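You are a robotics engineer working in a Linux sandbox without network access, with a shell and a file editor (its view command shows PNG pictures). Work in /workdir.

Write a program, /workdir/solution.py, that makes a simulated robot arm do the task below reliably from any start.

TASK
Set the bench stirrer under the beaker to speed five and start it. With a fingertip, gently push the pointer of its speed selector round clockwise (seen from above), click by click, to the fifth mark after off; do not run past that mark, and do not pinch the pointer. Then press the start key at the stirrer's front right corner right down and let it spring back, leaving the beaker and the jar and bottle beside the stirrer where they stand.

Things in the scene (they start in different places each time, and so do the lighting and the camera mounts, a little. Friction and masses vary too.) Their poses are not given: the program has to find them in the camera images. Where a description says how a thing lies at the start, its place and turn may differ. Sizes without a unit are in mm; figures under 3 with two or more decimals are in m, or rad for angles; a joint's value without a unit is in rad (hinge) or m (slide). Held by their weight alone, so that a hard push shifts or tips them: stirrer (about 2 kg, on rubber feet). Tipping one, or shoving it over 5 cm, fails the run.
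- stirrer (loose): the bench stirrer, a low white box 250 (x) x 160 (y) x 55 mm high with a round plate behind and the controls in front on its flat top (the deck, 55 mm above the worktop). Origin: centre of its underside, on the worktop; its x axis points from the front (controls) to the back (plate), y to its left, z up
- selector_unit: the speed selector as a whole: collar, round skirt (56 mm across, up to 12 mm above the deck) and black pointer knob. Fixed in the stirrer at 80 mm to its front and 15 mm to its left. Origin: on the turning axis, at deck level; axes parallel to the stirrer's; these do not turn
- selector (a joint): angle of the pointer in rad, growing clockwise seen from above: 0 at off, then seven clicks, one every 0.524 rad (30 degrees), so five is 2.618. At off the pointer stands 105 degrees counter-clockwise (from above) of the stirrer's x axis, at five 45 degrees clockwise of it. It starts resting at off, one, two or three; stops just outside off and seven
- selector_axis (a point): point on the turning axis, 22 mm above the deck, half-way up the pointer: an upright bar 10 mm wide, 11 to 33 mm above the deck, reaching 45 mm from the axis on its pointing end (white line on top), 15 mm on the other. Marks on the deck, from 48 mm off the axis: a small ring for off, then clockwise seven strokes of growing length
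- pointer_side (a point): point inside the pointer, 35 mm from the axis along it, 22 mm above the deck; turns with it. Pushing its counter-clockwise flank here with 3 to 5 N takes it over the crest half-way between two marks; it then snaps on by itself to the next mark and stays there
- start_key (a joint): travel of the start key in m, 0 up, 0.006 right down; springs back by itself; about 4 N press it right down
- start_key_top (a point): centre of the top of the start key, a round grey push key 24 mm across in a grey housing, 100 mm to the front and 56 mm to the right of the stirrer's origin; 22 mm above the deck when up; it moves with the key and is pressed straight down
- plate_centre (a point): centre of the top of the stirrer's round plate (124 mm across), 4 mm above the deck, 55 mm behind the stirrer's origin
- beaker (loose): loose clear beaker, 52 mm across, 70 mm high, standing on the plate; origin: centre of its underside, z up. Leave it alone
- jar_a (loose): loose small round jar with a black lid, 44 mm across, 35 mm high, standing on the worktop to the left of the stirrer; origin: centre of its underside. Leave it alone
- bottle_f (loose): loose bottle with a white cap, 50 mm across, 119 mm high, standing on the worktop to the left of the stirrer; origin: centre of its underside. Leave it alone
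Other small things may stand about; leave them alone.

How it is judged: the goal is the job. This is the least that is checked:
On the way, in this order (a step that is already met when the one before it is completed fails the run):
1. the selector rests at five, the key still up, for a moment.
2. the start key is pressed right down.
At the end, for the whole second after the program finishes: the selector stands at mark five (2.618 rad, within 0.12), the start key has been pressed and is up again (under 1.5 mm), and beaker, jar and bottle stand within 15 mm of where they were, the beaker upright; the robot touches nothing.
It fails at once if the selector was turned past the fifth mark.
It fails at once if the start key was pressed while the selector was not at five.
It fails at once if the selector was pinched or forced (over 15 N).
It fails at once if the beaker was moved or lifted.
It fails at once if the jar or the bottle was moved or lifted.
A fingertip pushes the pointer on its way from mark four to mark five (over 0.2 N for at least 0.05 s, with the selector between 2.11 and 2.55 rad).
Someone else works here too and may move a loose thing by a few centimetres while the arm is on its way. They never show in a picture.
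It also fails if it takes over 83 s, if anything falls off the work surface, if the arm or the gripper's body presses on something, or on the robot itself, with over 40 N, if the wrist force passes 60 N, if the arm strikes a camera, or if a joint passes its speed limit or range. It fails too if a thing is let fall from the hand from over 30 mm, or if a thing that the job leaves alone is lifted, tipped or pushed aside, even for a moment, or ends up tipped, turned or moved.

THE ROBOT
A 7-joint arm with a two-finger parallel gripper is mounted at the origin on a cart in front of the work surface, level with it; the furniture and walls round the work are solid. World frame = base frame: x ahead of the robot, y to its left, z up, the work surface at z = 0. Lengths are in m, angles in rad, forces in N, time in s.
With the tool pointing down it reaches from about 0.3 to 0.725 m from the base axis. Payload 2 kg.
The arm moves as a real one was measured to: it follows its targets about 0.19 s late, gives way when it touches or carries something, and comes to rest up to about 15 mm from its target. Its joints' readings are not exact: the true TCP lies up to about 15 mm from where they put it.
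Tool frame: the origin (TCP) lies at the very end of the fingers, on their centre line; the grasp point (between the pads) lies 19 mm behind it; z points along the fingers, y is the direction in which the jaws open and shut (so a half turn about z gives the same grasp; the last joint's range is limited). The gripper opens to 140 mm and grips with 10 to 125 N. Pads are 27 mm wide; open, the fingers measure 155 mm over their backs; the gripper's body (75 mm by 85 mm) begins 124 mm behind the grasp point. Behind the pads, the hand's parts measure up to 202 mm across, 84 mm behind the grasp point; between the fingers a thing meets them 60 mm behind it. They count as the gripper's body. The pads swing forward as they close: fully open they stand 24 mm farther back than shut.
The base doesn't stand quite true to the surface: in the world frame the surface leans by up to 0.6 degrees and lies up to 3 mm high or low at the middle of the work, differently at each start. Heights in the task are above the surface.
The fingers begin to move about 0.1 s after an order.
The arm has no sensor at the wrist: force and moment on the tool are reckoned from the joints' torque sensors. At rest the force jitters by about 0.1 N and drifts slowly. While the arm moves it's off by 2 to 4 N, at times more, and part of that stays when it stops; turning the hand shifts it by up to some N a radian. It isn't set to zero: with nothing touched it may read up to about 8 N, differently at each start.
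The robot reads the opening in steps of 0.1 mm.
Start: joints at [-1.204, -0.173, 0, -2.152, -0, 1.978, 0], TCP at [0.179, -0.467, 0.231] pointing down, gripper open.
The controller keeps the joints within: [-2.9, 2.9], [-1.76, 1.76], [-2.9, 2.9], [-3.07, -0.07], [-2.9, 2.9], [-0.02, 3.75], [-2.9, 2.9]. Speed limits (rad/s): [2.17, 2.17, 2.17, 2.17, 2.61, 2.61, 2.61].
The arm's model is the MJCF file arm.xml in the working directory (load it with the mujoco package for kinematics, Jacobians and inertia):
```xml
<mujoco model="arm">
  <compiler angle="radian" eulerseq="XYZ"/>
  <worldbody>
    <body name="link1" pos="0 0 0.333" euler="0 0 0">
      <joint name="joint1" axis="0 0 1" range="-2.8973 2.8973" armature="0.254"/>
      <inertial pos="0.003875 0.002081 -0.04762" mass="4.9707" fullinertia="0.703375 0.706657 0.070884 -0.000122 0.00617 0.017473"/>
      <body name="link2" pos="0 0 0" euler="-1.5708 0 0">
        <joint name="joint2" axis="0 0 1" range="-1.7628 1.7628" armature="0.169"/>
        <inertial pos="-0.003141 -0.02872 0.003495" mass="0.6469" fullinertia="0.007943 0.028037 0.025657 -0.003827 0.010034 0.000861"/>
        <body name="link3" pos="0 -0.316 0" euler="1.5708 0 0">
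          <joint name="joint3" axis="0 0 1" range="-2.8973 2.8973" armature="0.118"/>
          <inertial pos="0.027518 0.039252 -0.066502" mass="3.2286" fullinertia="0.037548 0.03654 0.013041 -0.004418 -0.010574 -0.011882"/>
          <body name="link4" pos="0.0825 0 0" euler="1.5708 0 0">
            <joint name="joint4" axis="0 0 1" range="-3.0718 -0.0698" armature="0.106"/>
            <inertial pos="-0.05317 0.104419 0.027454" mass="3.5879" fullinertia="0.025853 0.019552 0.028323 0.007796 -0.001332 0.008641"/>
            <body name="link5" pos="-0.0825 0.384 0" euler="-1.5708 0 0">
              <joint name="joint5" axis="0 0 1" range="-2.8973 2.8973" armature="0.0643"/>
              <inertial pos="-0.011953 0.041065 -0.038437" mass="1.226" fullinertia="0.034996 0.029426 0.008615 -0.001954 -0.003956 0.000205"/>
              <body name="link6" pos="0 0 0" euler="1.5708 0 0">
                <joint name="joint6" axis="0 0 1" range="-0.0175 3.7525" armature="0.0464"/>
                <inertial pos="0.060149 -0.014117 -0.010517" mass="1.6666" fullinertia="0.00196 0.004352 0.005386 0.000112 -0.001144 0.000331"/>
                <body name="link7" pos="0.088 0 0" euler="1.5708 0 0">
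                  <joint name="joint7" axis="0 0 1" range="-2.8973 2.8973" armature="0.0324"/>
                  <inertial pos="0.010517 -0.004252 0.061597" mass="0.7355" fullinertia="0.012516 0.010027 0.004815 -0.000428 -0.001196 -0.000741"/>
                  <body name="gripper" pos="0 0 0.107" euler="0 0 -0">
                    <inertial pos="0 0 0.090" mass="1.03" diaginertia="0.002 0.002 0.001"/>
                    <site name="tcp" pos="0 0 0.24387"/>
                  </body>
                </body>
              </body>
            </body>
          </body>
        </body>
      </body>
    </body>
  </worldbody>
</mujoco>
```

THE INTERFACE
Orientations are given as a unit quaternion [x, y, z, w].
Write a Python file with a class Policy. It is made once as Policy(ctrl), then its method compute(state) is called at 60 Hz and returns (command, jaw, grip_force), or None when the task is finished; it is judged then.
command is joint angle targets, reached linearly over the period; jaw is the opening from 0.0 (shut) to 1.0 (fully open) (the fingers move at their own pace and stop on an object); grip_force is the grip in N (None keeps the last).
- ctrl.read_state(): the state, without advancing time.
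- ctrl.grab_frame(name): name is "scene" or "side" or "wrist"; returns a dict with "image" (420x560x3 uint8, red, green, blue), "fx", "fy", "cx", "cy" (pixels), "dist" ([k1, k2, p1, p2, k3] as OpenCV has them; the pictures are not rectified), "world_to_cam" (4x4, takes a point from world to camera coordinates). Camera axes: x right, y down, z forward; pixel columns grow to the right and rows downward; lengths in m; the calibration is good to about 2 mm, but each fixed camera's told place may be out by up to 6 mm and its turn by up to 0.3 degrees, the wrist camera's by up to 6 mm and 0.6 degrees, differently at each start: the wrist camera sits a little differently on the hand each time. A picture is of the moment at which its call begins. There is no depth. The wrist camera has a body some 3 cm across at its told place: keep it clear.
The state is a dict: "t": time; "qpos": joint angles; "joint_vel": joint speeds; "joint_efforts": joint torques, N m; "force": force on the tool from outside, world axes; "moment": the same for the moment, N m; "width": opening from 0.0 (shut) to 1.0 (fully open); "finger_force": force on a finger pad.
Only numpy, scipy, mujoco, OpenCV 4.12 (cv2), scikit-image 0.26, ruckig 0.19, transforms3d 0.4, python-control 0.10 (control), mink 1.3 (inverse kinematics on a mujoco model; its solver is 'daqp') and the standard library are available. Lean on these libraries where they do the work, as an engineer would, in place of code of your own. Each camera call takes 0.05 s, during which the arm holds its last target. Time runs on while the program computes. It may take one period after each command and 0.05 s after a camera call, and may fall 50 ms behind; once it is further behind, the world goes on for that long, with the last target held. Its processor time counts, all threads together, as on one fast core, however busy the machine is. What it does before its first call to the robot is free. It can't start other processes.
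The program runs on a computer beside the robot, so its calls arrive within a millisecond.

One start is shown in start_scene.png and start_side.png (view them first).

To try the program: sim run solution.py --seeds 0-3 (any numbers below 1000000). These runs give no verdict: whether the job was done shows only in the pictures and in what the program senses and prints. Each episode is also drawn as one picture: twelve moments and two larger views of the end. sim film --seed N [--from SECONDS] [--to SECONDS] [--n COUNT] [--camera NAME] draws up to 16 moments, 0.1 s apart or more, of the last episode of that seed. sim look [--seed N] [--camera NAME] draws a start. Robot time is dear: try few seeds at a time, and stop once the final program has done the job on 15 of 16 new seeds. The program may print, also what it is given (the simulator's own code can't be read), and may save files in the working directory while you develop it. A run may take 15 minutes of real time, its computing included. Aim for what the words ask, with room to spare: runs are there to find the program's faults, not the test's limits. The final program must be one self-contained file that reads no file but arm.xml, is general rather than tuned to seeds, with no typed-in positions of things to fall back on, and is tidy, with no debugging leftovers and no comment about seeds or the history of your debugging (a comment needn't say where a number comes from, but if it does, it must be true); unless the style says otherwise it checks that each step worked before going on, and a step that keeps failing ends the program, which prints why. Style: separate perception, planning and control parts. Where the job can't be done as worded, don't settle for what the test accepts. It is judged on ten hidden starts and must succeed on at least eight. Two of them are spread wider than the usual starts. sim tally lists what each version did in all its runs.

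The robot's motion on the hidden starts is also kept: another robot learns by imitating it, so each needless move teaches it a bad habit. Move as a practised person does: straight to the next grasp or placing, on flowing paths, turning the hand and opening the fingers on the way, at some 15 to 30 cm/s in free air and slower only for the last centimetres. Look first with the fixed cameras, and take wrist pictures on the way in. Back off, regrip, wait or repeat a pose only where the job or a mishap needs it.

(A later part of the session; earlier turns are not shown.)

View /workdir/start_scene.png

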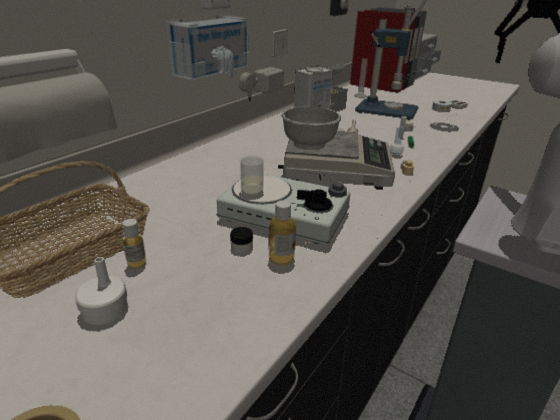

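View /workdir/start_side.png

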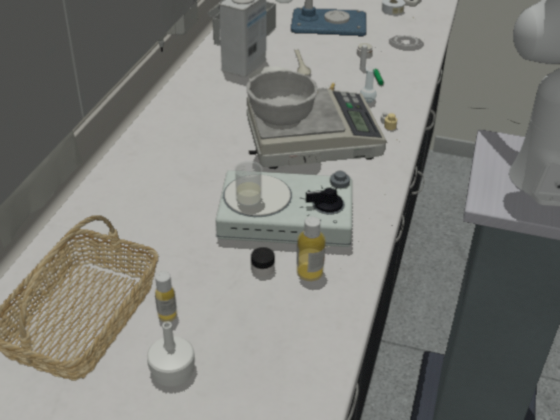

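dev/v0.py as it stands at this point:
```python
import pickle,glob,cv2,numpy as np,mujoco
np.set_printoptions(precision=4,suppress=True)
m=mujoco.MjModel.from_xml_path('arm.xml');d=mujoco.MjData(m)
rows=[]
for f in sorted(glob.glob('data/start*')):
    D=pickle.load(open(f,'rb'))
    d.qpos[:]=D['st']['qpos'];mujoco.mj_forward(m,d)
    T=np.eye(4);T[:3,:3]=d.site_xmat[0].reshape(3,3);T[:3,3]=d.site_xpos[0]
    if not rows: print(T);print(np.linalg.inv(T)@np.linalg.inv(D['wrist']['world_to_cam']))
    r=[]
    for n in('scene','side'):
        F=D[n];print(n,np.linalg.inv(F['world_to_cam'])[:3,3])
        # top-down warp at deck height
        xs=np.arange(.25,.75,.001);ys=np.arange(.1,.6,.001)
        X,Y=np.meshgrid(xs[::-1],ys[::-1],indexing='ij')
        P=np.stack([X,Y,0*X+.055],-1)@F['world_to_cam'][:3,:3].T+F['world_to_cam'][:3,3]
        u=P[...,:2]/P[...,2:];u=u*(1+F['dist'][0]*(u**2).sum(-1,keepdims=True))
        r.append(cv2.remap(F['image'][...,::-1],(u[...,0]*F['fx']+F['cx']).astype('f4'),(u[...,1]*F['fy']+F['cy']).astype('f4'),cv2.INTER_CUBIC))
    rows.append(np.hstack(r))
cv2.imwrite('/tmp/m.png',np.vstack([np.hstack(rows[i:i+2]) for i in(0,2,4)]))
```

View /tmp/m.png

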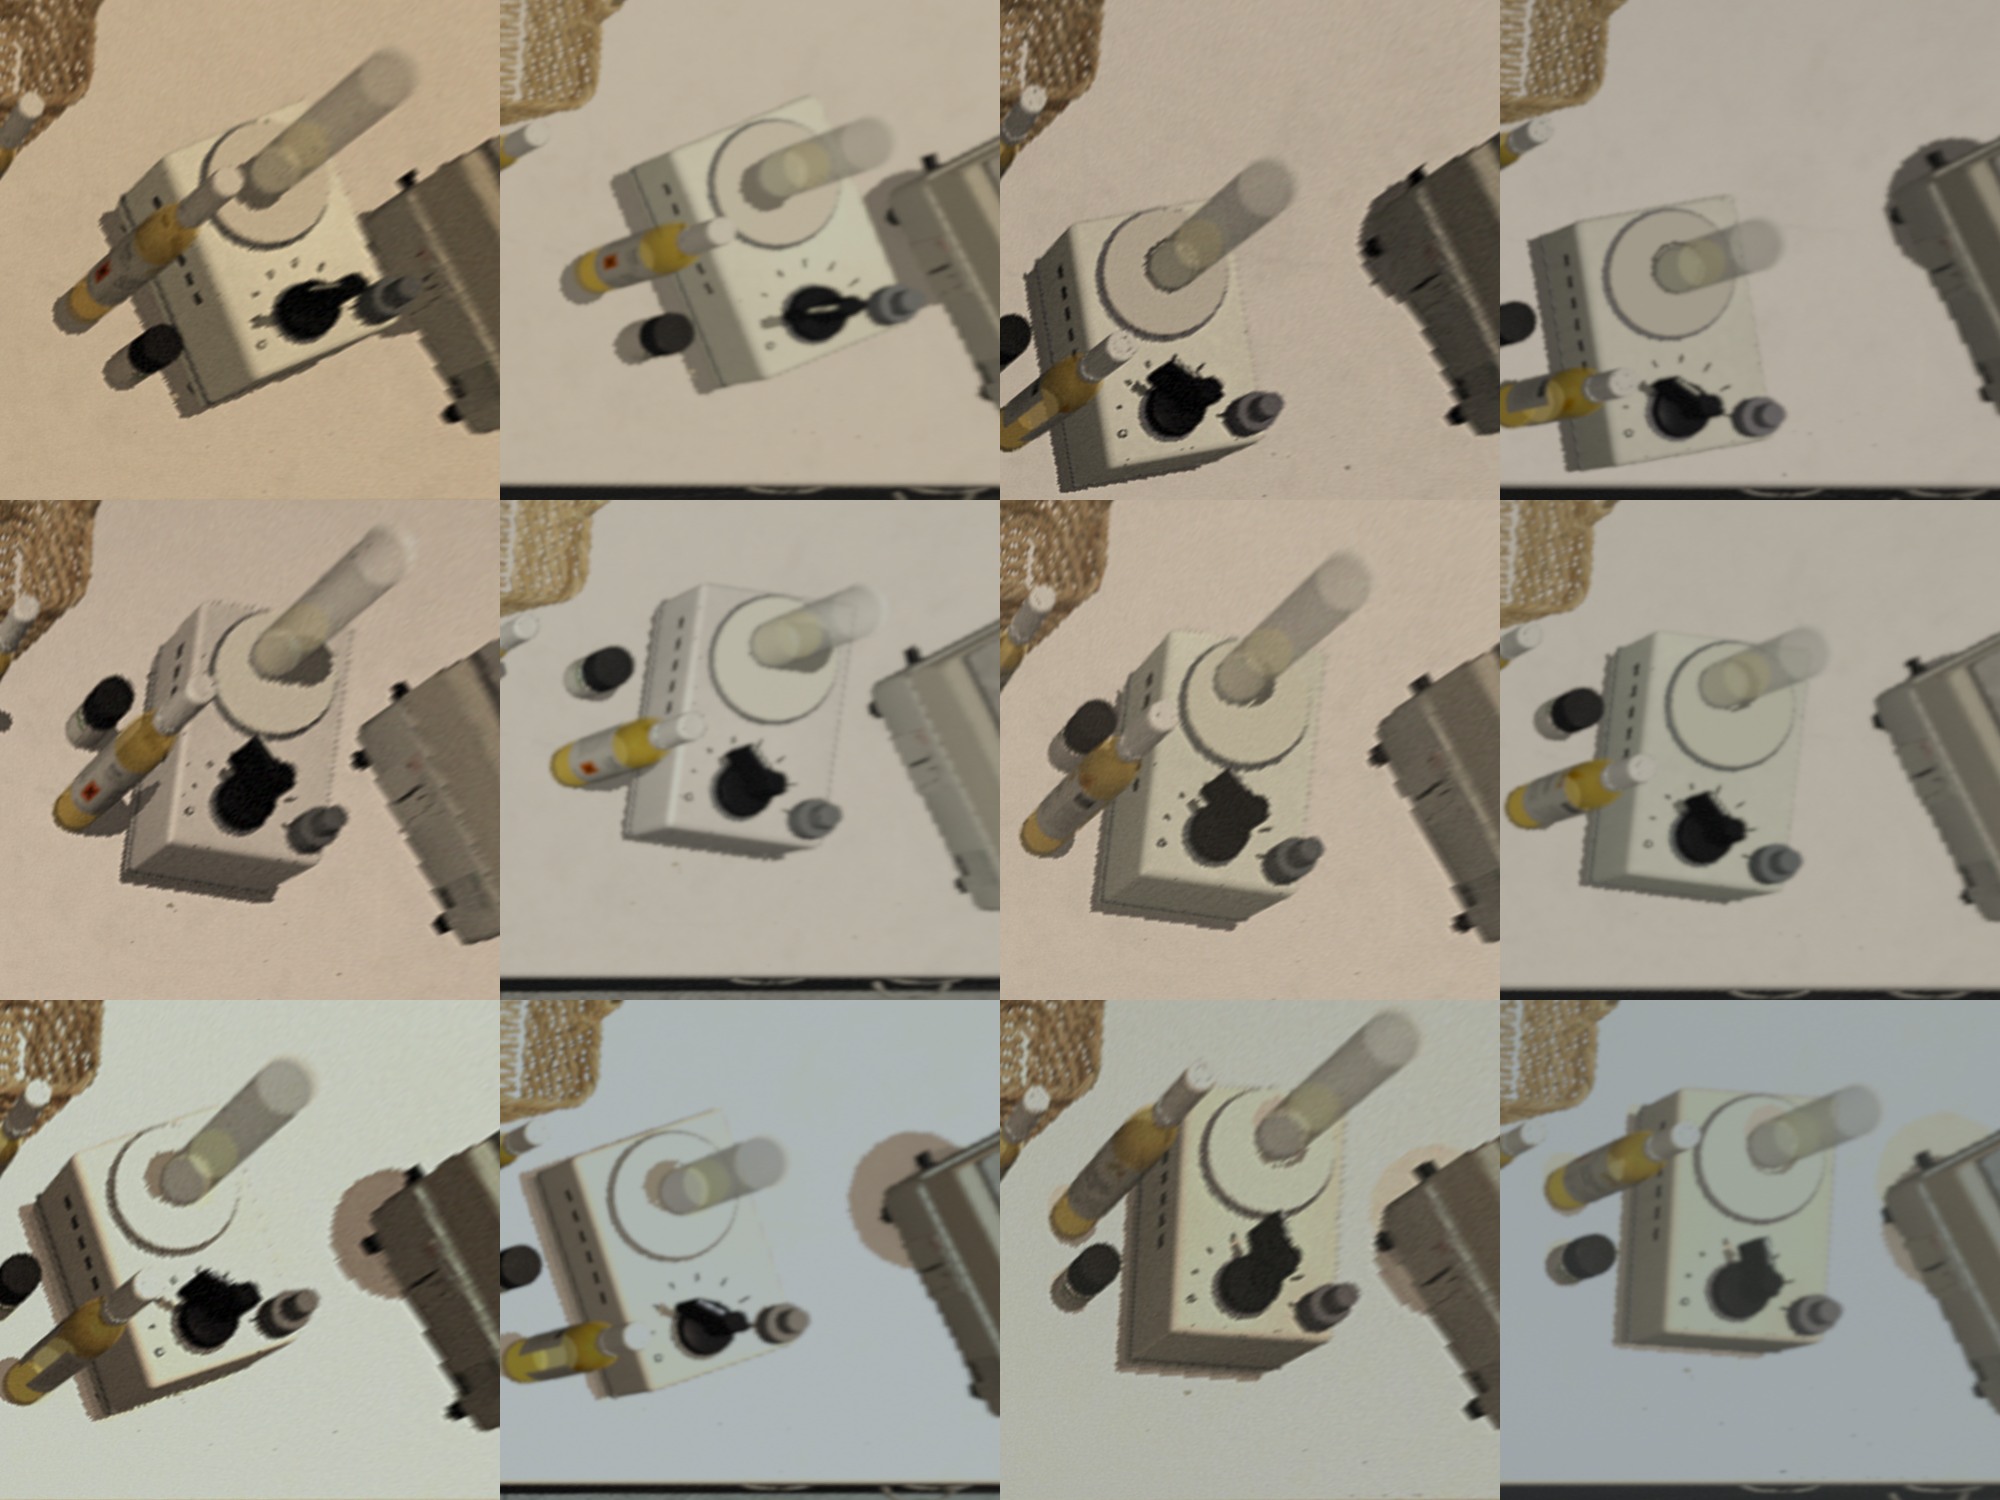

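```bash
cd /workdir; cat > dev/probe1.py <<'E'
import pickle,time,numpy as np,cv2,mujoco,mink
from scipy.spatial.transform import Rotation as Rot
def warp(F,X,Y,z):
    P=np.stack([X,Y,0*X+z],-1)@F['world_to_cam'][:3,:3].T+F['world_to_cam'][:3,3]
    u=P[...,:2]/P[...,2:];u=u*(1+F['dist'][0]*(u**2).sum(-1,keepdims=True))
    return cv2.remap(F['image'].max(2),(u[...,0]*F['fx']+F['cx']).astype('f4'),(u[...,1]*F['fy']+F['cy']).astype('f4'),cv2.INTER_LINEAR).astype('f4')
def find(Fs):
    X,Y=np.meshgrid(np.arange(.3,.6,.002),np.arange(.15,.5,.002),indexing='ij')
    r=np.hypot(*np.mgrid[-35:36,-35:36])*2
    k=((r>45)&(r<65))/((r>45)&(r<65)).sum()-(r<27)/(r<27).sum()
    s=sum(cv2.filter2D(np.log(warp(F,X,Y,.067)+10),-1,k) for F in Fs)
    i=np.unravel_index(s.argmax(),s.shape);return np.array([X[i],Y[i]])
class Policy:
    def __init__(s,ctrl):
        s.m=mujoco.MjModel.from_xml_path('arm.xml');s.cf=mink.Configuration(s.m)
        s.ft=mink.FrameTask('tcp','site',1.,1.);s.pt=mink.PostureTask(s.m,[0,0,.05,0,0,0,0])
        s.c=ctrl;s.g=s.run();s.log=[];s.fr=[]
    def ik(s,p):
        R=Rot.from_euler('xz',[np.pi,p[3]]).as_matrix()
        s.ft.set_target(mink.SE3.from_rotation_and_translation(mink.SO3.from_matrix(R),p[:3]))
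        for _ in range(2): s.cf.integrate_inplace(mink.solve_ik(s.cf,[s.ft,s.pt],1.,'daqp',1e-6),1.)
        return s.cf.q.copy()
    def snap(s,n='wrist'):
        st=s.c.read_state();F=s.c.grab_frame(n);F['st']=st;F['name']=n;s.fr.append(F);return F
    def seg(s,f,T,snaps=(),hold=0):
        t0=s.st['t'];snaps=list(snaps)
        while s.st['t']-t0<T+hold:
            if snaps and s.st['t']-t0>snaps[0]: snaps.pop(0);s.snap();s.st=s.c.read_state()
            u=min(1,(s.st['t']-t0+1/60)/T);u=u*u*u*(10-15*u+6*u*u);p=f(u);q=s.ik(p)
            s.log.append((s.st,p,q));yield q,0.,40.
    def run(s):
        c=find([s.snap('scene'),s.snap('side')]);s.snap();print(c)
        s.st=s.c.read_state();s.cf.update(s.st['qpos']);s.pt.set_target(s.st['qpos'])
        p0=np.r_[s.cf.data.site_xpos[0],-1.204]
        arc=lambda a,z:np.r_[c+.045*np.array([np.cos(a),np.sin(a)]),z,a]
        p1=arc(1.8,.17);pm=np.r_[.44,-.05,.28,.3]
        yield from s.seg(lambda u:(1-u)**2*p0+2*u*(1-u)*pm+u*u*p1,5,[.3,.6,1,1.5,2,2.5,3,3.3,3.6,4,4.5,5.7],1)
        yield from s.seg(lambda u:arc(1.8,.17-.045*u),1,[1.7],1)
        yield from s.seg(lambda u:arc(1.8-2.2*u,.125),4,[1.5,2,2.5,4.8],1)
        pickle.dump((s.log,s.fr),open(f'/workdir/data/probe_{time.time_ns()}.pkl','wb'))
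    def compute(s,st):
        s.st=st;return next(s.g,None)
E
sim run dev/probe1.py --seeds 0-1; ls data pics
```

```text
seed 0: ran (14.55 s, 0.1 s of it while the program computed)
  peaks (forces smoothed over 0.04 s; joint_speed as a share of its limit): {'wrist_N': 1.61, 'joint_speed': 0.45}
  printed:
    [0.418 0.402]
seed 1: ran (14.45 s)
  peaks (forces smoothed over 0.04 s; joint_speed as a share of its limit): {'wrist_N': 1.5, 'joint_speed': 0.41}
  printed:
    [0.432 0.304]
seed 0 drawn, picture: /workdir/pics/film_8_0.png
seed 1 drawn, picture: /workdir/pics/film_8_1.png
2 run
data:
probe_1799217281808039319.pkl
probe_1799217282190051426.pkl
start_1799217096799156467.pkl
start_1799217096816013993.pkl
start_1799217096855715200.pkl
start_1799217098861662244.pkl
start_1799217101045339391.pkl
start_1799217101189415795.pkl

pics:
film_8_0.png
film_8_1.png
look_1.png
look_2.png
look_3.png
look_4.png
look_5.png
look_6.png
look_7.png
```

```bash
cd /workdir; cat > dev/v1.py <<'E'
import pickle,glob,cv2,numpy as np,mujoco
np.set_printoptions(precision=1,suppress=True,linewidth=200)
m=mujoco.MjModel.from_xml_path('arm.xml');d=mujoco.MjData(m)
def fk(q): d.qpos[:]=q;mujoco.mj_kinematics(m,d);return d.site_xpos[0].copy()
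for k,f in enumerate(sorted(glob.glob('data/probe*'))):
    log,fr=pickle.load(open(f,'rb'))
    w=[F['image'][...,::-1] for F in fr if F['name']=='wrist']
    w=[w[i] for i in(0,3,6,8,9,10,12,13,14,15,16,17)]
    cv2.imwrite(f'/tmp/w{k}.png',np.vstack([np.hstack(w[i:i+3]) for i in(0,3,6,9)]))
    cv2.imwrite(f'/tmp/z{k}.png',cv2.resize(w[7],None,fx=3,fy=3,interpolation=cv2.INTER_CUBIC))
    t=np.array([l[0]['t'] for l in log]);Q=np.array([l[2] for l in log]);P=np.array([l[1] for l in log])
    for l in log[::15]:
        s=l[0];qd=np.array([np.interp(s['t']-.19,t+1/60,Q[:,j]) for j in range(7)])
        print('%.2f'%s['t'],(fk(s['qpos'])-fk(qd))*1e3,(s['qpos']-qd)*1e3,s['force'],'%.3f'%s['width'])
E
python dev/v1.py
```

View /tmp/w0.png

View /tmp/z1.png

View /workdir/pics/film_8_1.png

```text
0.15 [-0. -0. -0.] [-0.   0.7 -0.   0.9  0.  -0.9 -0. ] [ 1.7  0.8 -1.4] 1.000
0.40 [-0.   0.1 -0.1] [-0.   0.7 -0.   0.7  0.  -0.9  0. ] [ 1.7 -0.  -1.2] 0.751
0.70 [-1.3 -1.7 -1.2] [-3.6  6.9 -0.   4.7  0.  -0.4  4.8] [ 0.7  0.4 -2.4] 0.216
1.00 [ 0.4 -6.1 -4.6] [-4.1 27.4  0.1 18.6  0.   1.9  9.7] [ 0.7  1.3 -2.8] 0.000
1.30 [ 3.5 -9.  -4.4] [-3.  34.2  1.5 23.5  0.   8.5 14.5] [-1.7  0.7 -1.3] 0.000
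1.55 [ 5.6 -9.2 -3.9] [-2.8 36.7  3.5 24.9  0.  10.9 13.5] [-1.1  1.4 -3.1] 0.000
1.85 [ 6.8 -9.  -2.8] [-6.5 39.1  7.1 26.7  0.  10.9 19.3] [-1.7 -0.7 -2.3] 0.000
2.10 [ 8.7 -5.9 -2.3] [-4.1 37.9 10.  24.5 -0.  11.  18.9] [-4.6 -0.4 -3.1] 0.000
2.40 [ 7.9 -5.7 -1.8] [-12.1  31.4  12.4  18.    0.   15.1  19.7] [-5.5 -0.9 -3.4] 0.000
2.65 [ 7.3 -0.8 -1.8] [-5.6 22.7 12.8 11.1  0.  13.9 21.1] [-7.  -2.6 -3.6] 0.000
2.95 [-4.8 -1.4 -0.3] [-12.7 -13.6  13.1 -10.3   0.   -5.6  19.7] [-7.7 -4.7 -0.7] 0.000
3.25 [-9.3 -1.3 -0.9] [ -6.8 -32.7  13.1 -29.7   0.   -0.4  22.4] [-6.8 -6.2 -1.5] 0.000
3.55 [-9.7 -5.  -0.4] [-11.5 -35.4  13.2 -35.    0.    1.3  22.7] [-7.7 -6.8 -3. ] 0.000
3.85 [-10.   -6.1  -0.7] [-10.7 -32.4  13.2 -36.4   0.    2.   22.6] [ -6.4 -10.6  -0.8] 0.000
4.10 [-9.8 -7.6 -1. ] [-11.9 -30.2  13.2 -37.1   0.    1.2  22. ] [ -4.7 -11.8  -2.5] 0.000
4.40 [-9.1 -8.1 -1.8] [-12.4 -25.7  13.1 -35.4   0.    0.9  21.5] [ -4.  -11.8  -3.5] 0.000
4.65 [-7.5 -6.8 -2.2] [-12.3 -20.9  13.1 -31.7   0.    3.7  19. ] [ -3.7 -12.4  -3.2] 0.000
4.95 [-5.2 -5.9 -2.6] [-13.8 -16.5  13.1 -28.1   0.    6.9  16.5] [ -3.2 -11.3  -4. ] 0.000
5.20 [-3.9 -5.  -2.5] [-14.4 -13.7  13.1 -24.6   0.    7.8  14.1] [ -4.4 -13.4  -1.4] 0.000
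5.45 [-3.4 -4.7 -2.2] [-14.6 -13.1  13.2 -23.2   0.    7.9  12.5] [ -3.5 -13.1  -1.6] 0.000
5.70 [-3.4 -4.6 -2.1] [-14.6 -13.2  13.1 -23.1   0.    7.9  12.3] [ -3.4 -13.2  -2.1] 0.000
6.00 [-3.4 -4.6 -2.1] [-14.6 -13.2  13.1 -23.1   0.    7.9  12.2] [ -3.  -13.1  -2.1] 0.000
6.25 [-3.4 -4.6 -2.1] [-14.6 -13.1  13.1 -23.1   0.    7.9  12.3] [ -3.  -13.   -2.3] 0.000
6.50 [-3.6 -4.8 -1.7] [-14.6 -12.7  13.2 -20.9   0.    4.5  12.3] [ -3.6 -12.9  -1.2] 0.000
6.75 [-3.5 -4.7  1.6] [-14.6  -7.4  13.1  -3.3   0.  -16.1  12.3] [ -3.7 -11.1  -1.5] 0.000
7.00 [-2.8 -3.8  0.4] [-14.6   0.4  13.1   5.2   0.  -20.3  12.3] [ -3.7 -11.9  -4. ] 0.000
7.25 [-2.9 -3.8 -1.1] [-14.6   4.   13.2   6.9   0.  -20.9  12.2] [ -1.4 -11.1  -3.9] 0.000
7.50 [-2.6 -3.5 -0.9] [-14.6   3.9  13.1   6.9   0.  -19.9  12.2] [ -1.1 -11.8  -3. ] 0.000
7.75 [-2.6 -3.5 -0.9] [-14.6   3.9  13.1   6.9   0.  -19.8  12.2] [ -0.8 -11.4  -3.4] 0.000
8.05 [-2.6 -3.5 -0.9] [-14.6   3.9  13.2   6.9   0.  -19.8  12.2] [ -0.7 -11.2  -3.2] 0.000
8.30 [-2.6 -3.5 -0.9] [-14.6   3.9  13.1   6.9   0.  -19.8  12.2] [ -0.7 -11.3  -3.2] 0.000
8.55 [-2.7 -3.5 -0.9] [-14.5   3.6  13.1   6.5  -0.  -19.7   9.4] [ -0.8 -11.2  -3. ] 0.000
8.80 [-2.9 -4.5 -0.9] [-13.4   1.   11.3   2.8   0.  -18.3  -6.5] [ -1.5 -11.3  -2.8] 0.000
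9.05 [-4.3 -5.9 -0.8] [-10.5  -5.6   8.6  -6.6   0.  -14.7  -9.8] [ -5.2 -12.8  -3.4] 0.000
9.30 [-6.5 -7.2 -0.5] [ -4.9 -14.6   4.4 -18.8   0.   -9.7 -10. ] [ -3.6 -11.4  -2. ] 0.000
9.55 [-6.9 -6.3 -0.3] [  1.6 -17.3  -0.5 -23.3   0.   -3.9 -10.3] [ -6.5 -10.6  -2.2] 0.000
9.85 [-6.  -5.3 -1. ] [  2.6 -16.7  -1.6 -25.5   0.    3.1 -20.1] [-5.5 -9.2 -1.2] 0.000
10.10 [-4.8 -4.7 -1.3] [  2.1 -15.4  -2.  -25.2   0.    7.  -15.7] [-5.8 -7.   0.8] 0.000
10.40 [-4.2 -3.8 -1.5] [  2.6 -12.9  -2.4 -22.4   0.    7.5 -22.2] [-6.4 -4.5 -2. ] 0.000
10.65 [-2.1 -2.3 -1.5] [  2.2  -5.2  -2.5 -11.3   0.    4.  -18.9] [-6.7 -4.9 -1.8] 0.000
10.95 [ 1.3  1.1 -2.4] [  2.8  11.5  -2.7  10.9   0.   -3.5 -22.1] [-5.4 -2.2 -3.5] 0.000
11.20 [ 2.4  2.  -5.7] [  2.6  26.3  -2.6  24.9   0.  -10.5 -19.6] [-6.8 -0.6 -3.8] 0.000
11.45 [ 1.9  1.8 -6. ] [  3.   29.4  -2.6  29.6   0.  -16.6 -18.7] [-4.8 -0.7 -3.1] 0.000
11.70 [ 0.9  1.2 -5.1] [  3.4  27.2  -2.7  29.1   0.  -21.  -17.4] [-3.9 -0.  -2.4] 0.000
11.95 [-0.1  0.6 -4.9] [  3.6  25.9  -2.6  28.1   0.  -23.4 -15.6] [-2.   0.5 -2.9] 0.000
12.20 [-0.5  0.3 -5. ] [  3.7  25.3  -2.6  27.3   0.  -24.1 -13.2] [-3.8  0.4 -3.4] 0.000
12.45 [-0.5  0.3 -5. ] [  3.7  25.2  -2.7  27.    0.  -23.9 -11.1] [-4.8  1.2 -2.8] 0.000
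12.70 [-0.5  0.3 -5. ] [  3.7  25.2  -2.7  26.9   0.  -23.9 -10.8] [-4.4  1.3 -2.7] 0.000
12.95 [-0.5  0.3 -5. ] [  3.7  25.2  -2.7  26.9   0.  -23.9 -10.7] [-4.4  1.2 -2.7] 0.000
0.15 [-0. -0. -0.] [-0.   0.7  0.   0.9  0.  -0.9  0. ] [-0.6 -2.5 -0.4] 1.000
0.40 [-0.   0.1 -0.1] [-0.   0.7 -0.   0.6  0.  -0.8  0. ] [-0.2 -2.  -0.8] 0.751
0.70 [-1.3 -1.7 -1.2] [-3.6  6.8 -0.   4.7  0.  -0.4  4.8] [-0.7 -2.9 -1.5] 0.216
1.00 [ 0.4 -6.1 -4.5] [-4.2 27.4  0.1 18.5  0.   2.   9.7] [-1.  -2.2  0.7] 0.000
1.30 [ 3.5 -8.9 -4.4] [-3.  34.1  1.5 23.3  0.   8.6 14.5] [-0.4 -1.   1.8] 0.000
1.55 [ 5.5 -9.2 -3.9] [-2.8 36.3  3.5 24.5  0.  11.1 13.4] [ 1.1  0.1 -0.9] 0.000
1.85 [ 6.7 -8.9 -2.9] [-6.3 38.   6.9 25.7  0.  11.4 19.2] [ 1.5 -0.2 -0.6] 0.000
2.10 [ 8.5 -6.  -2.5] [-3.9 36.3  9.5 23.1 -0.  11.7 18.6] [ 1.9  1.1 -1.2] 0.000
2.40 [ 7.7 -5.6 -1.9] [-11.1  29.8  11.5  16.7   0.   15.6  19.8] [ 2.2  2.2 -0.8] 0.000
2.65 [ 7.1 -1.  -2. ] [-5.2 22.4 11.8 10.8  0.  13.7 20.9] [2.3 3.1 0.2] 0.000
2.95 [-4.1 -0.9 -0. ] [-11.6  -8.8  12.   -5.7   0.   -7.3  20.1] [-0.5  3.9  1.3] 0.000
3.25 [-9.  -0.4 -1.6] [ -6.4 -27.1  12.  -25.8   0.   -2.4  22.2] [ 2.   6.5 -1.3] 0.000
3.55 [-9.3 -3.7 -1.3] [-10.7 -29.1  12.1 -29.4   0.   -1.3  22.7] [ 0.3  9.3 -0.3] 0.000
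3.85 [-9.5 -4.6 -1.5] [-10.1 -26.4  12.1 -29.6   0.   -1.2  22.3] [-1.5  6.8  0.3] 0.000
4.10 [-9.3 -5.9 -1.6] [-11.4 -24.4  12.1 -29.1   0.   -2.4  21.6] [-3.   7.3 -1.3] 0.000
4.40 [-8.8 -6.7 -1.9] [-12.2 -20.7  12.1 -26.7   0.   -4.5  21. ] [-3.6  5.8 -0.4] 0.000
4.65 [-8.2 -6.5 -2. ] [-12.1 -17.1  12.1 -23.    0.   -6.2  18.5] [-4.9  5.9 -0.3] 0.000
4.95 [-7.3 -7.  -2. ] [-13.6 -14.2  12.1 -19.4   0.   -8.6  16.1] [-4.3  4.8 -1. ] 0.000
5.20 [-6.6 -6.8 -1.8] [-14.1 -12.5  12.1 -17.    0.   -9.5  13.7] [-4.2  7.5  1.6] 0.000
5.45 [-6.3 -6.7 -1.6] [-14.3 -12.2  12.1 -16.2   0.   -9.6  12.2] [-4.7  7.1  1.9] 0.000
5.70 [-6.3 -6.7 -1.6] [-14.3 -12.2  12.1 -16.1   0.   -9.6  11.9] [-4.8  7.3  1.8] 0.000
6.00 [-6.3 -6.7 -1.6] [-14.3 -12.2  12.1 -16.1   0.   -9.6  11.9] [-5.2  7.2  1.9] 0.000
6.25 [-6.3 -6.7 -1.6] [-14.3 -12.2  12.1 -16.1   0.   -9.5  11.9] [-5.2  7.3  1.9] 0.000
6.50 [-6.  -6.4 -1. ] [-14.3 -11.7  12.1 -14.    0.  -11.1  11.9] [-4.   6.1  1.4] 0.000
6.75 [-3.3 -4.2  2. ] [-14.3  -5.9  12.1   0.8   0.  -19.1  11.9] [-4.9  5.7  0. ] 0.000
7.00 [-2.9 -3.8  0.4] [-14.3   0.5  12.1   5.5   0.  -21.   11.9] [-2.4  5.9  0.6] 0.000
7.25 [-3.  -3.8 -0.8] [-14.3   3.8  12.1   6.9   0.  -21.6  11.9] [-6.   5.8 -0.7] 0.000
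7.50 [-2.7 -3.6 -0.7] [-14.3   3.7  12.1   7.    0.  -20.7  11.9] [-6.4  5.7  0.5] 0.000
7.75 [-2.7 -3.6 -0.7] [-14.3   3.7  12.1   7.   -0.  -20.6  11.9] [-6.1  5.5  0.7] 0.000
8.05 [-2.7 -3.6 -0.7] [-14.3   3.7  12.1   7.    0.  -20.6  11.9] [-6.   5.5  0.8] 0.000
8.30 [-2.7 -3.6 -0.7] [-14.3   3.7  12.1   7.    0.  -20.6  11.9] [-6.1  5.5  0.9] 0.000
8.55 [-2.8 -3.6 -0.7] [-14.2   3.4  12.1   6.6   0.  -20.4   9.1] [-6.2  5.6  1.1] 0.000
8.80 [-3.3 -4.3 -0.6] [-13.2   0.6  10.8   3.    0.  -19.   -6.7] [-5.7  7.   0.7] 0.000
9.05 [-5.  -5.4 -0.5] [-10.6  -6.4   8.5  -6.2   0.  -15.6  -9.9] [-3.4  6.8 -0.2] 0.000
9.30 [-7.3 -6.3 -0.4] [ -5.4 -14.8   4.8 -17.1   0.  -11.1 -10. ] [-4.5  8.7 -0.7] 0.000
9.55 [-7.8 -5.1 -0.3] [  1.8 -16.8  -0.3 -20.5   0.   -6.3 -10.1] [-3.1  7.9  0.1] 0.000
9.85 [-7.1 -4.2 -0.8] [  3.5 -16.3  -1.8 -22.5   0.   -0.2 -19.6] [-3.1  6.4 -0.9] 0.000
10.10 [-5.8 -3.8 -1.1] [  2.9 -15.1  -2.1 -22.5   0.    4.  -15.3] [-1.5  6.5 -0. ] 0.000
10.40 [-5.2 -3.1 -1.5] [  3.5 -13.1  -2.5 -21.3   0.    6.2 -21.8] [ 0.4  5.4 -0.4] 0.000
10.65 [-4.1 -2.7 -1.6] [  2.9  -9.8  -2.7 -17.    0.    5.1 -18.7] [ 0.8  6.1 -0.6] 0.000
10.95 [-0.8 -0.1 -1.6] [  3.6   1.7  -2.8  -1.6   0.    1.2 -21.8] [ 0.6  4.7 -0.8] 0.000
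11.20 [ 1.8  1.4 -2.9] [  3.4  14.5  -2.8  12.3   0.   -3.1 -19.4] [ 0.7  2.2 -0.1] 0.000
11.45 [ 2.5  2.  -5.5] [  3.7  25.8  -2.8  21.5   0.   -7.  -18.5] [2.8 2.  0.1] 0.000
11.70 [ 2.3  2.1 -5.7] [  4.   27.6  -2.8  23.9   0.   -9.9 -17.3] [ 1.3  2.  -1.7] 0.000
11.95 [ 1.7  1.9 -5.1] [  4.3  25.7  -2.8  22.9   0.  -11.5 -15.4] [ 2.9  1.  -0.8] 0.000
12.20 [ 1.2  1.7 -5.1] [  4.4  24.8  -2.8  22.1   0.  -12.  -13. ] [ 2.8  1.3 -0.7] 0.000
12.45 [ 1.1  1.7 -5.1] [  4.4  24.8  -2.8  21.8   0.  -12.  -10.9] [2.1 1.2 0.5] 0.000
12.70 [ 1.1  1.7 -5.1] [  4.4  24.8  -2.8  21.8   0.  -12.  -10.6] [2.  1.6 1. ] 0.000
12.95 [ 1.1  1.7 -5.1] [  4.4  24.8  -2.8  21.8   0.  -12.  -10.5] [1.9 1.6 1. ] 0.000
```

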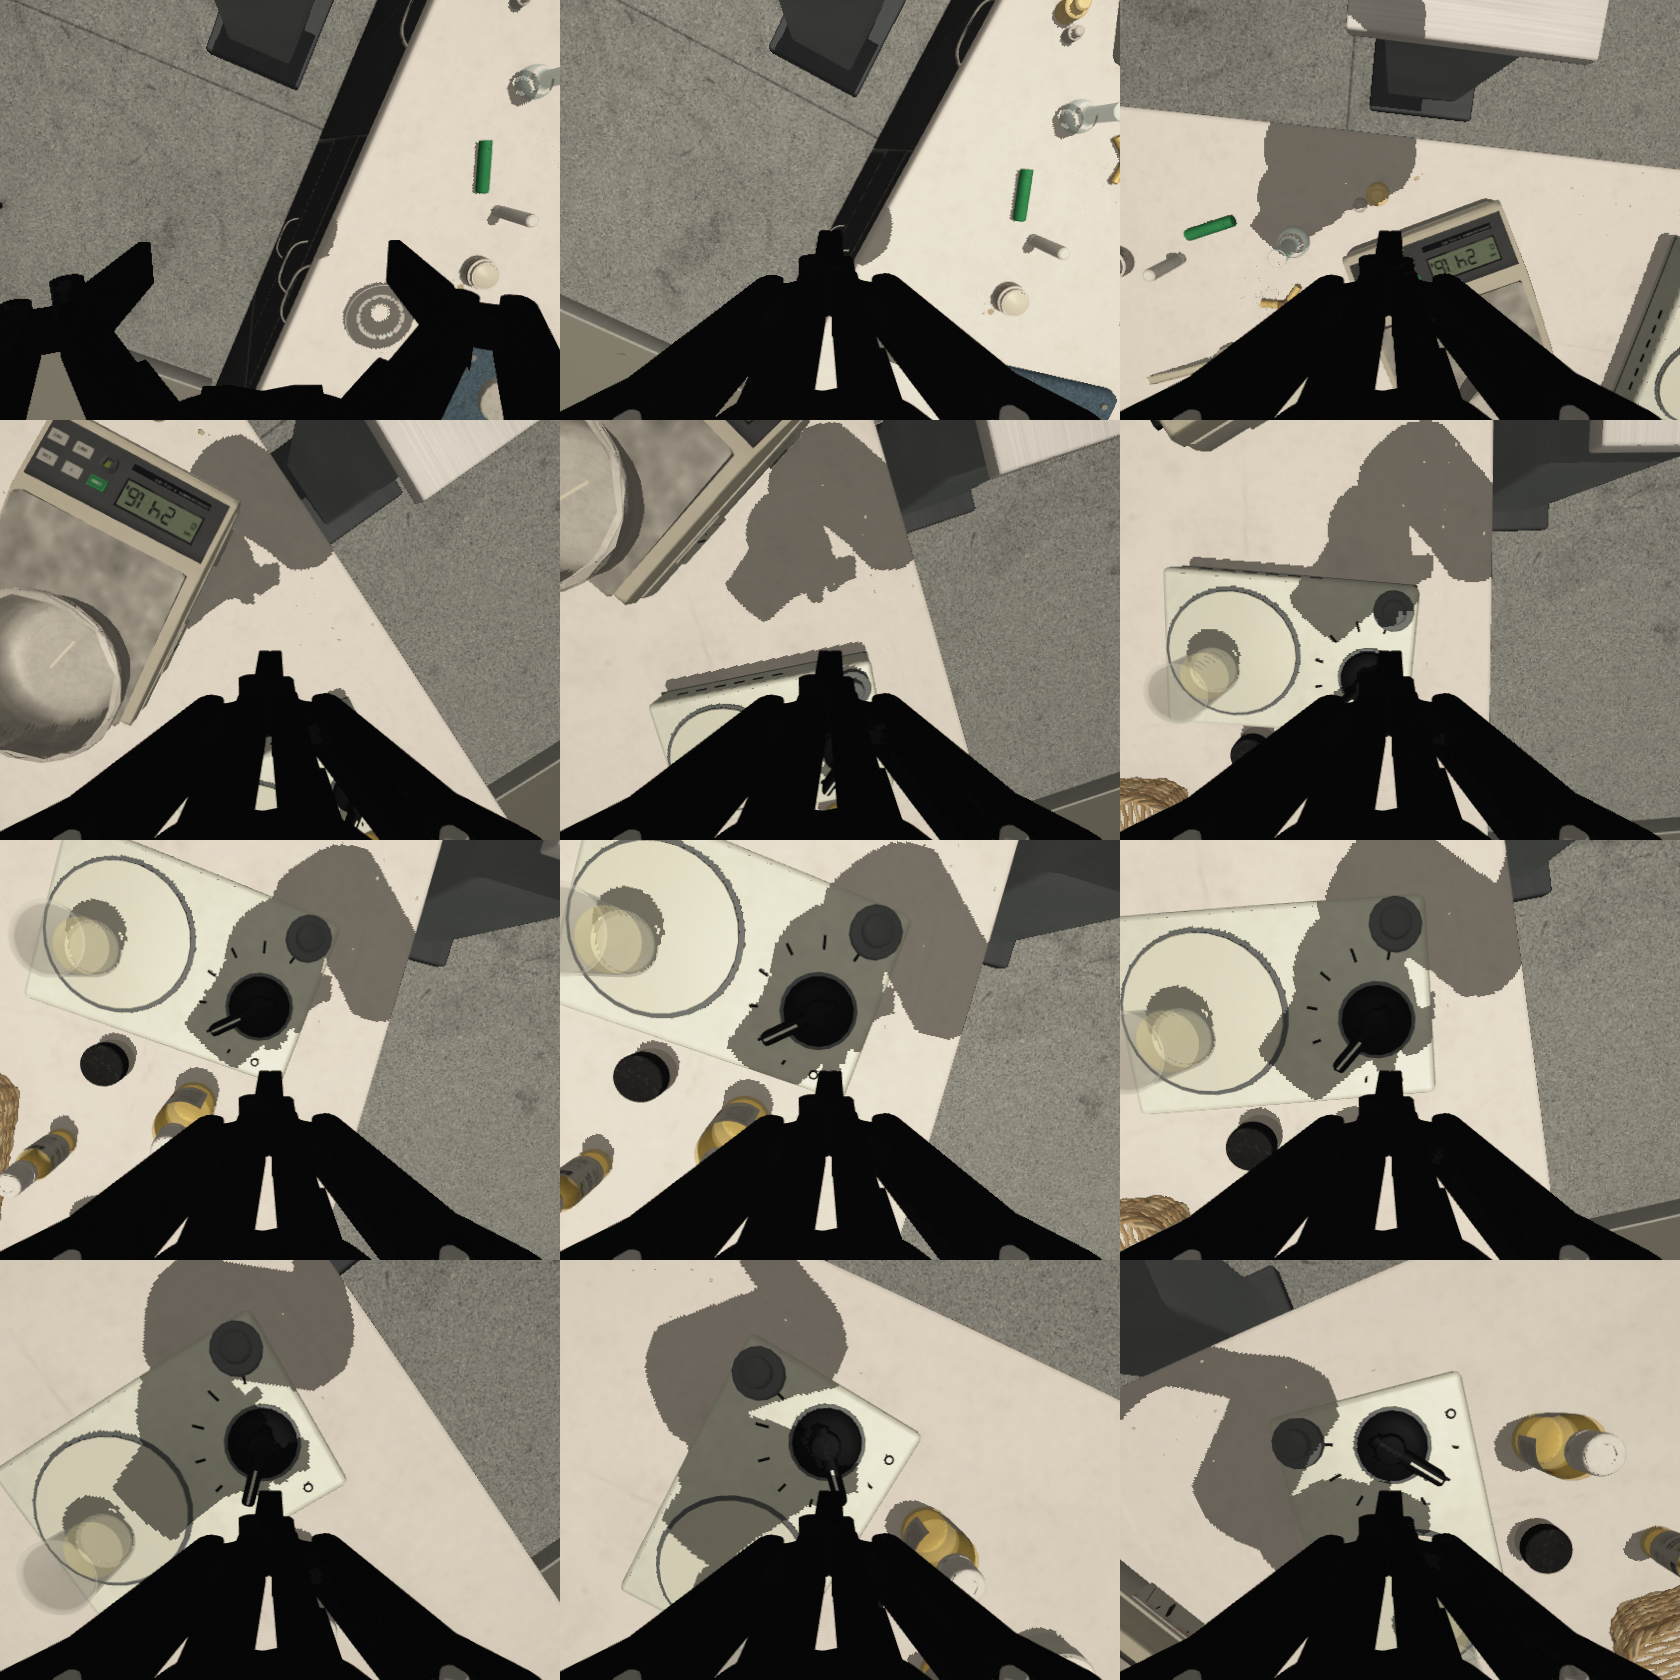

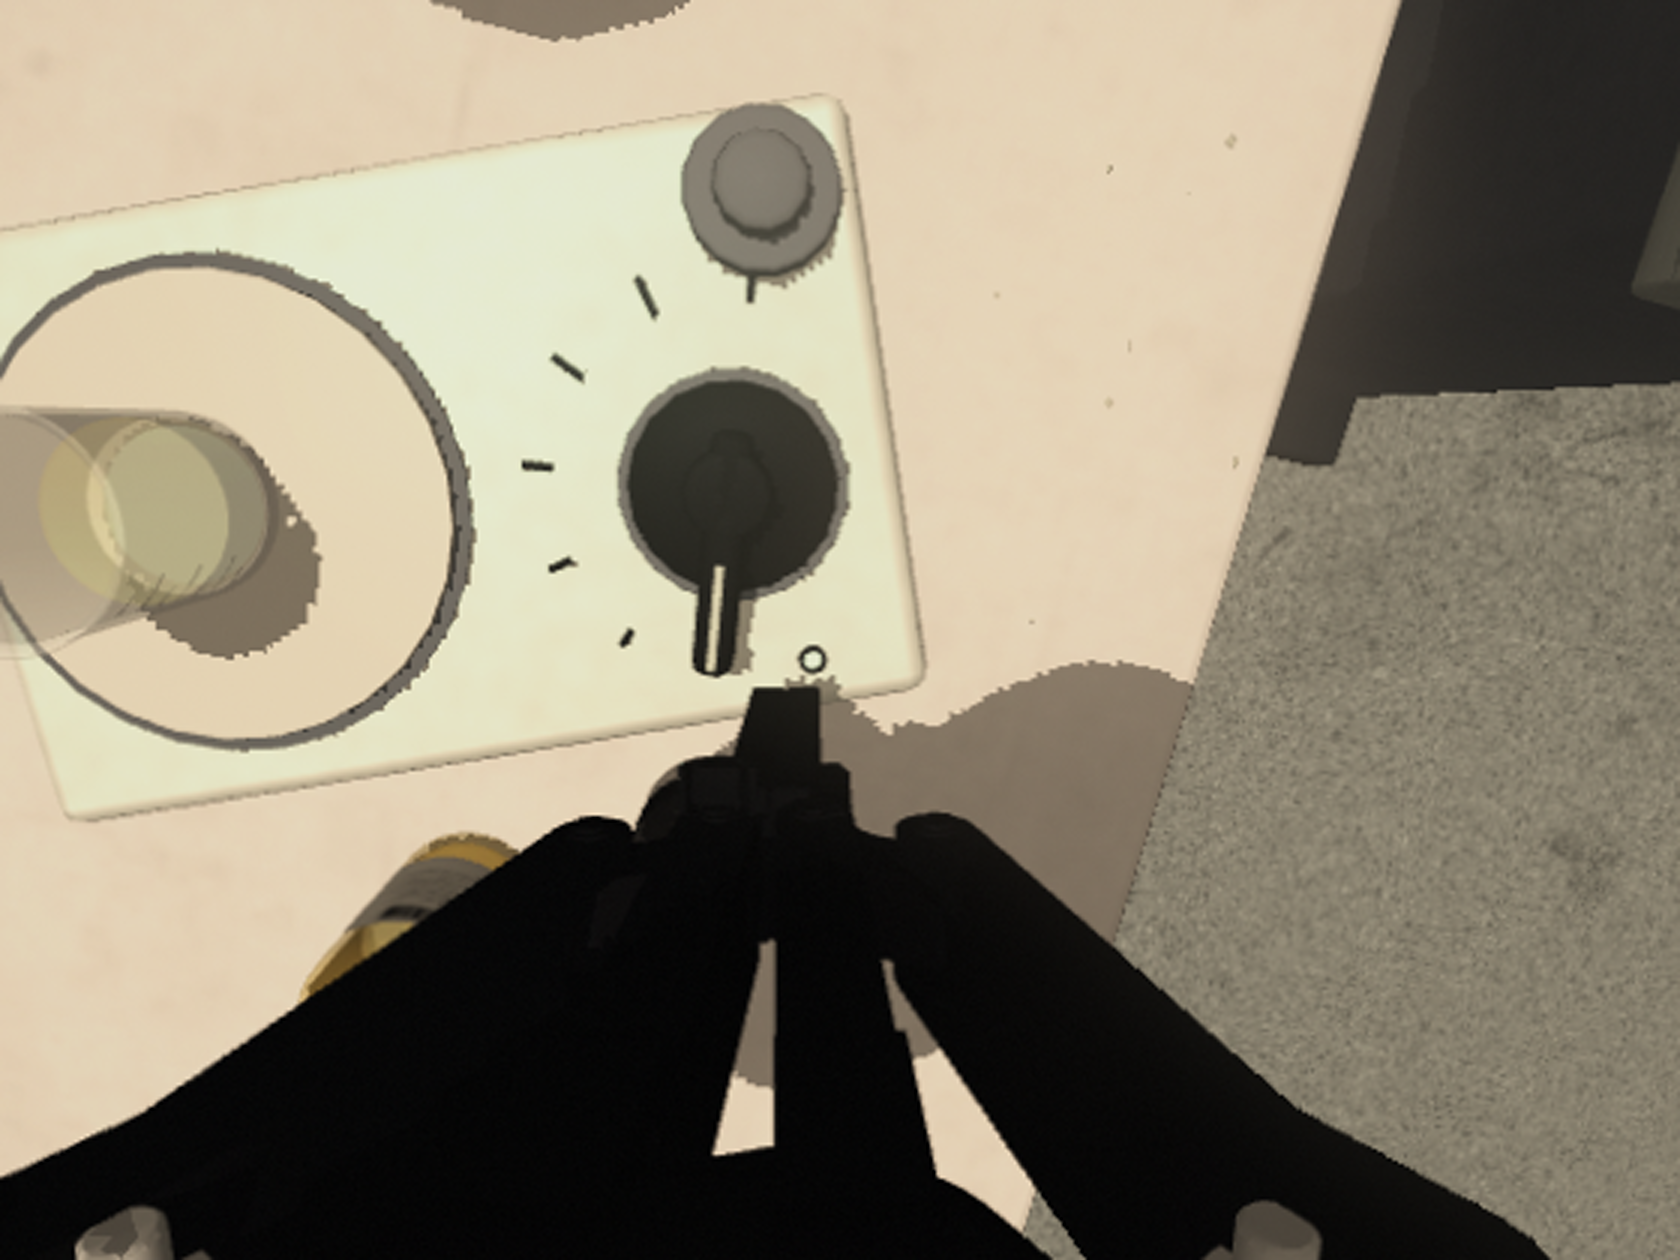

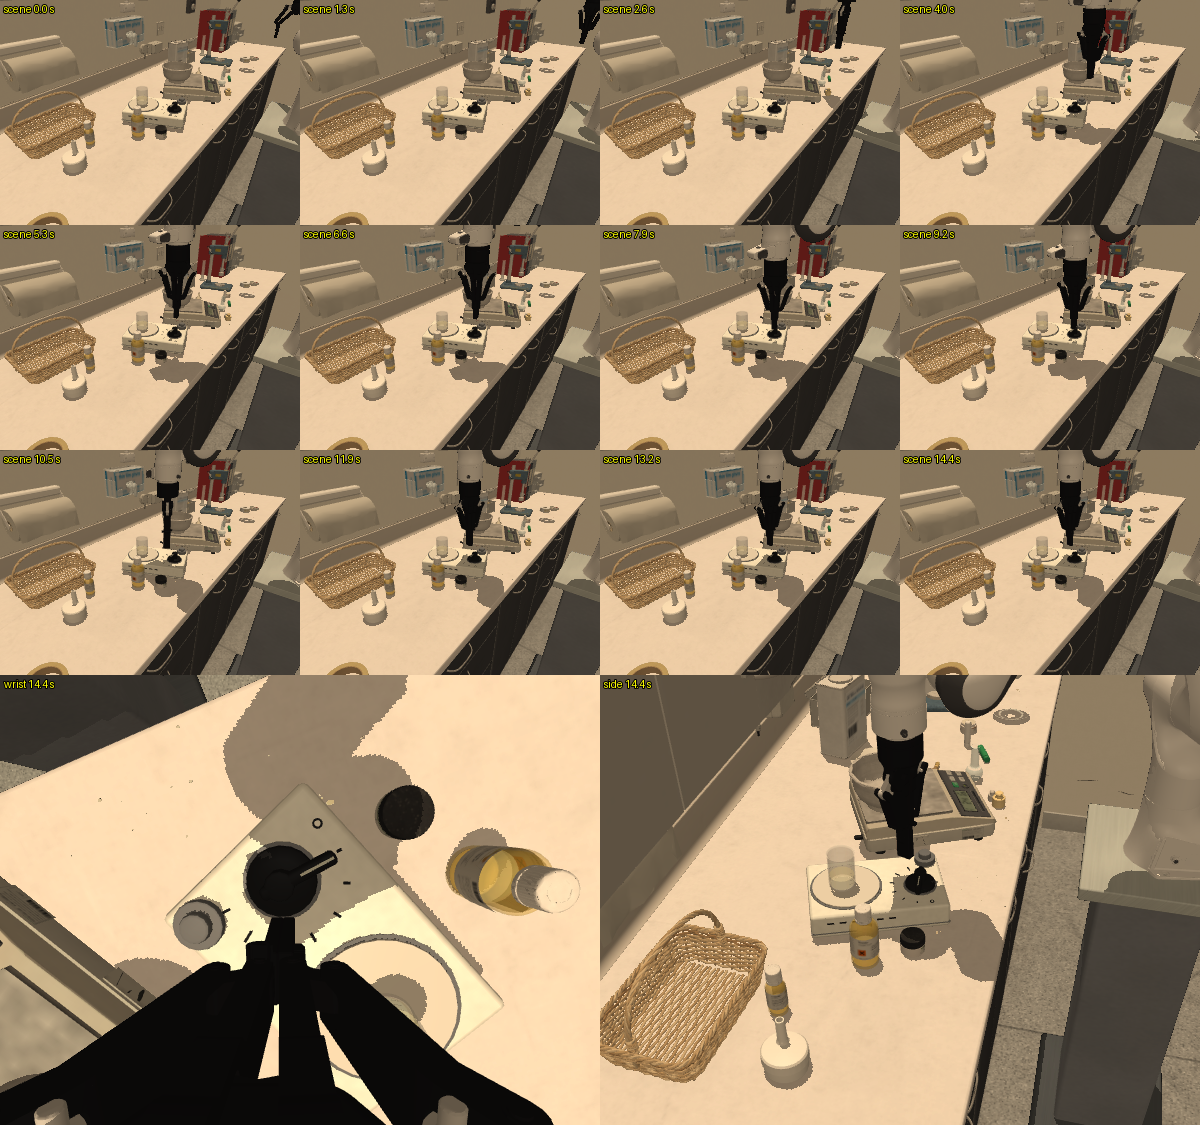

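```bash
cd /workdir; cat > dev/plant.py <<'E'
import pickle,glob,numpy as np,mujoco
from scipy.optimize import least_squares
np.set_printoptions(precision=3,suppress=True,linewidth=200)
KQ=np.array([40,30,50,25,35,25,10.]);KQD=np.array([4,6,5,5,3,2,1.])
class Plant:
    def __init__(s,p,xml=None):
        s.m=mujoco.MjModel.from_xml_string(xml or open('/workdir/arm.xml').read());s.m.opt.gravity[:]=0;s.m.opt.timestep=1/600
        s.m.dof_frictionloss[:7]=np.abs(p[:7]);s.m.dof_solref[:7]=[.004,1];s.m.dof_solimp[:7,:2]=.99
        s.d=mujoco.MjData(s.m);s.p=p;s.J=np.zeros((6,s.m.nv))
        s.KX=np.r_[[750*p[8]]*3,[15*p[9]]*3];s.KD=np.r_[[37.]*3,[2.]*3]*p[10]
    def step(s,qd):
        m,d,p=s.m,s.d,s.p;mujoco.mj_step1(m,d);mujoco.mj_jacSite(m,d,s.J[:3],s.J[3:],0);J=s.J[:,:7]
        e=qd-d.qpos[:7];v=d.qvel[:7]
        d.qfrc_applied[:7]=KQ*p[11]*e-KQD*p[12]*v+J.T@(s.KX*(J@e)-s.KD*(J@v))+d.qfrc_bias[:7]
        mujoco.mj_step2(m,d)
if __name__=='__main__':
    log,fr=pickle.load(open(sorted(glob.glob('data/probe*'))[0],'rb'))
    t=np.array([l[0]['t'] for l in log]);Q=np.array([l[2] for l in log]);M=np.array([l[0]['qpos'] for l in log])
    tt=np.c_[t+1e-6,t+1/60-1e-6].ravel();QQ=np.stack([np.r_[Q[:1],Q[:-1]],Q],1).reshape(-1,7)
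    T=np.arange(t[0],t[-1],1/600)
    def res(p):
        P=Plant(p);P.d.qpos[:]=M[0];qd=np.array([np.interp(T-p[7],tt,QQ[:,j]) for j in range(7)]).T;o=[]
        for q in qd:P.step(q);o.append(P.d.qpos.copy())
        o=np.array(o);return (np.array([np.interp(t,T,o[:,j]) for j in range(7)]).T-M).ravel()*1e3
    p0=np.array([1,1,1,1,.5,.3,.2,.05,1,1,1,1,1.]);print(np.std(res(p0)))
    r=least_squares(lambda p:np.r_[res(p),(p[11]-1)*300],p0,diff_step=.02,max_nfev=15,x_scale=p0);print(r.x,r.fun[:-1].reshape(-1,7).std(0));np.save('dev/plant.npy',r.x)
E
time python dev/plant.py
cat > dev/v2.py <<'E'
import pickle,glob,cv2,numpy as np
o=[]
for f in sorted(glob.glob('data/start*')):
    im=pickle.load(open(f,'rb'))['wrist']['image'][...,::-1]
    o.append(cv2.resize(np.hstack([im[210:290,110:190],im[210:290,345:425]]),None,fx=4,fy=4,interpolation=0))
cv2.imwrite('/tmp/m.png',np.vstack([np.hstack(o[:3]),np.hstack(o[3:])]))
E
python dev/v2.py
```

View /tmp/m.png

```text
13.039303591862959
[1.49  1.827 0.59  0.539 1.724 1.659 0.846 0.063 1.406 3.557 3.721 1.054 1.098] [3.895 3.206 3.342 3.399 0.386 3.379 1.082]

real	0m28.612s
user	0m30.617s
sys	0m0.200s
```

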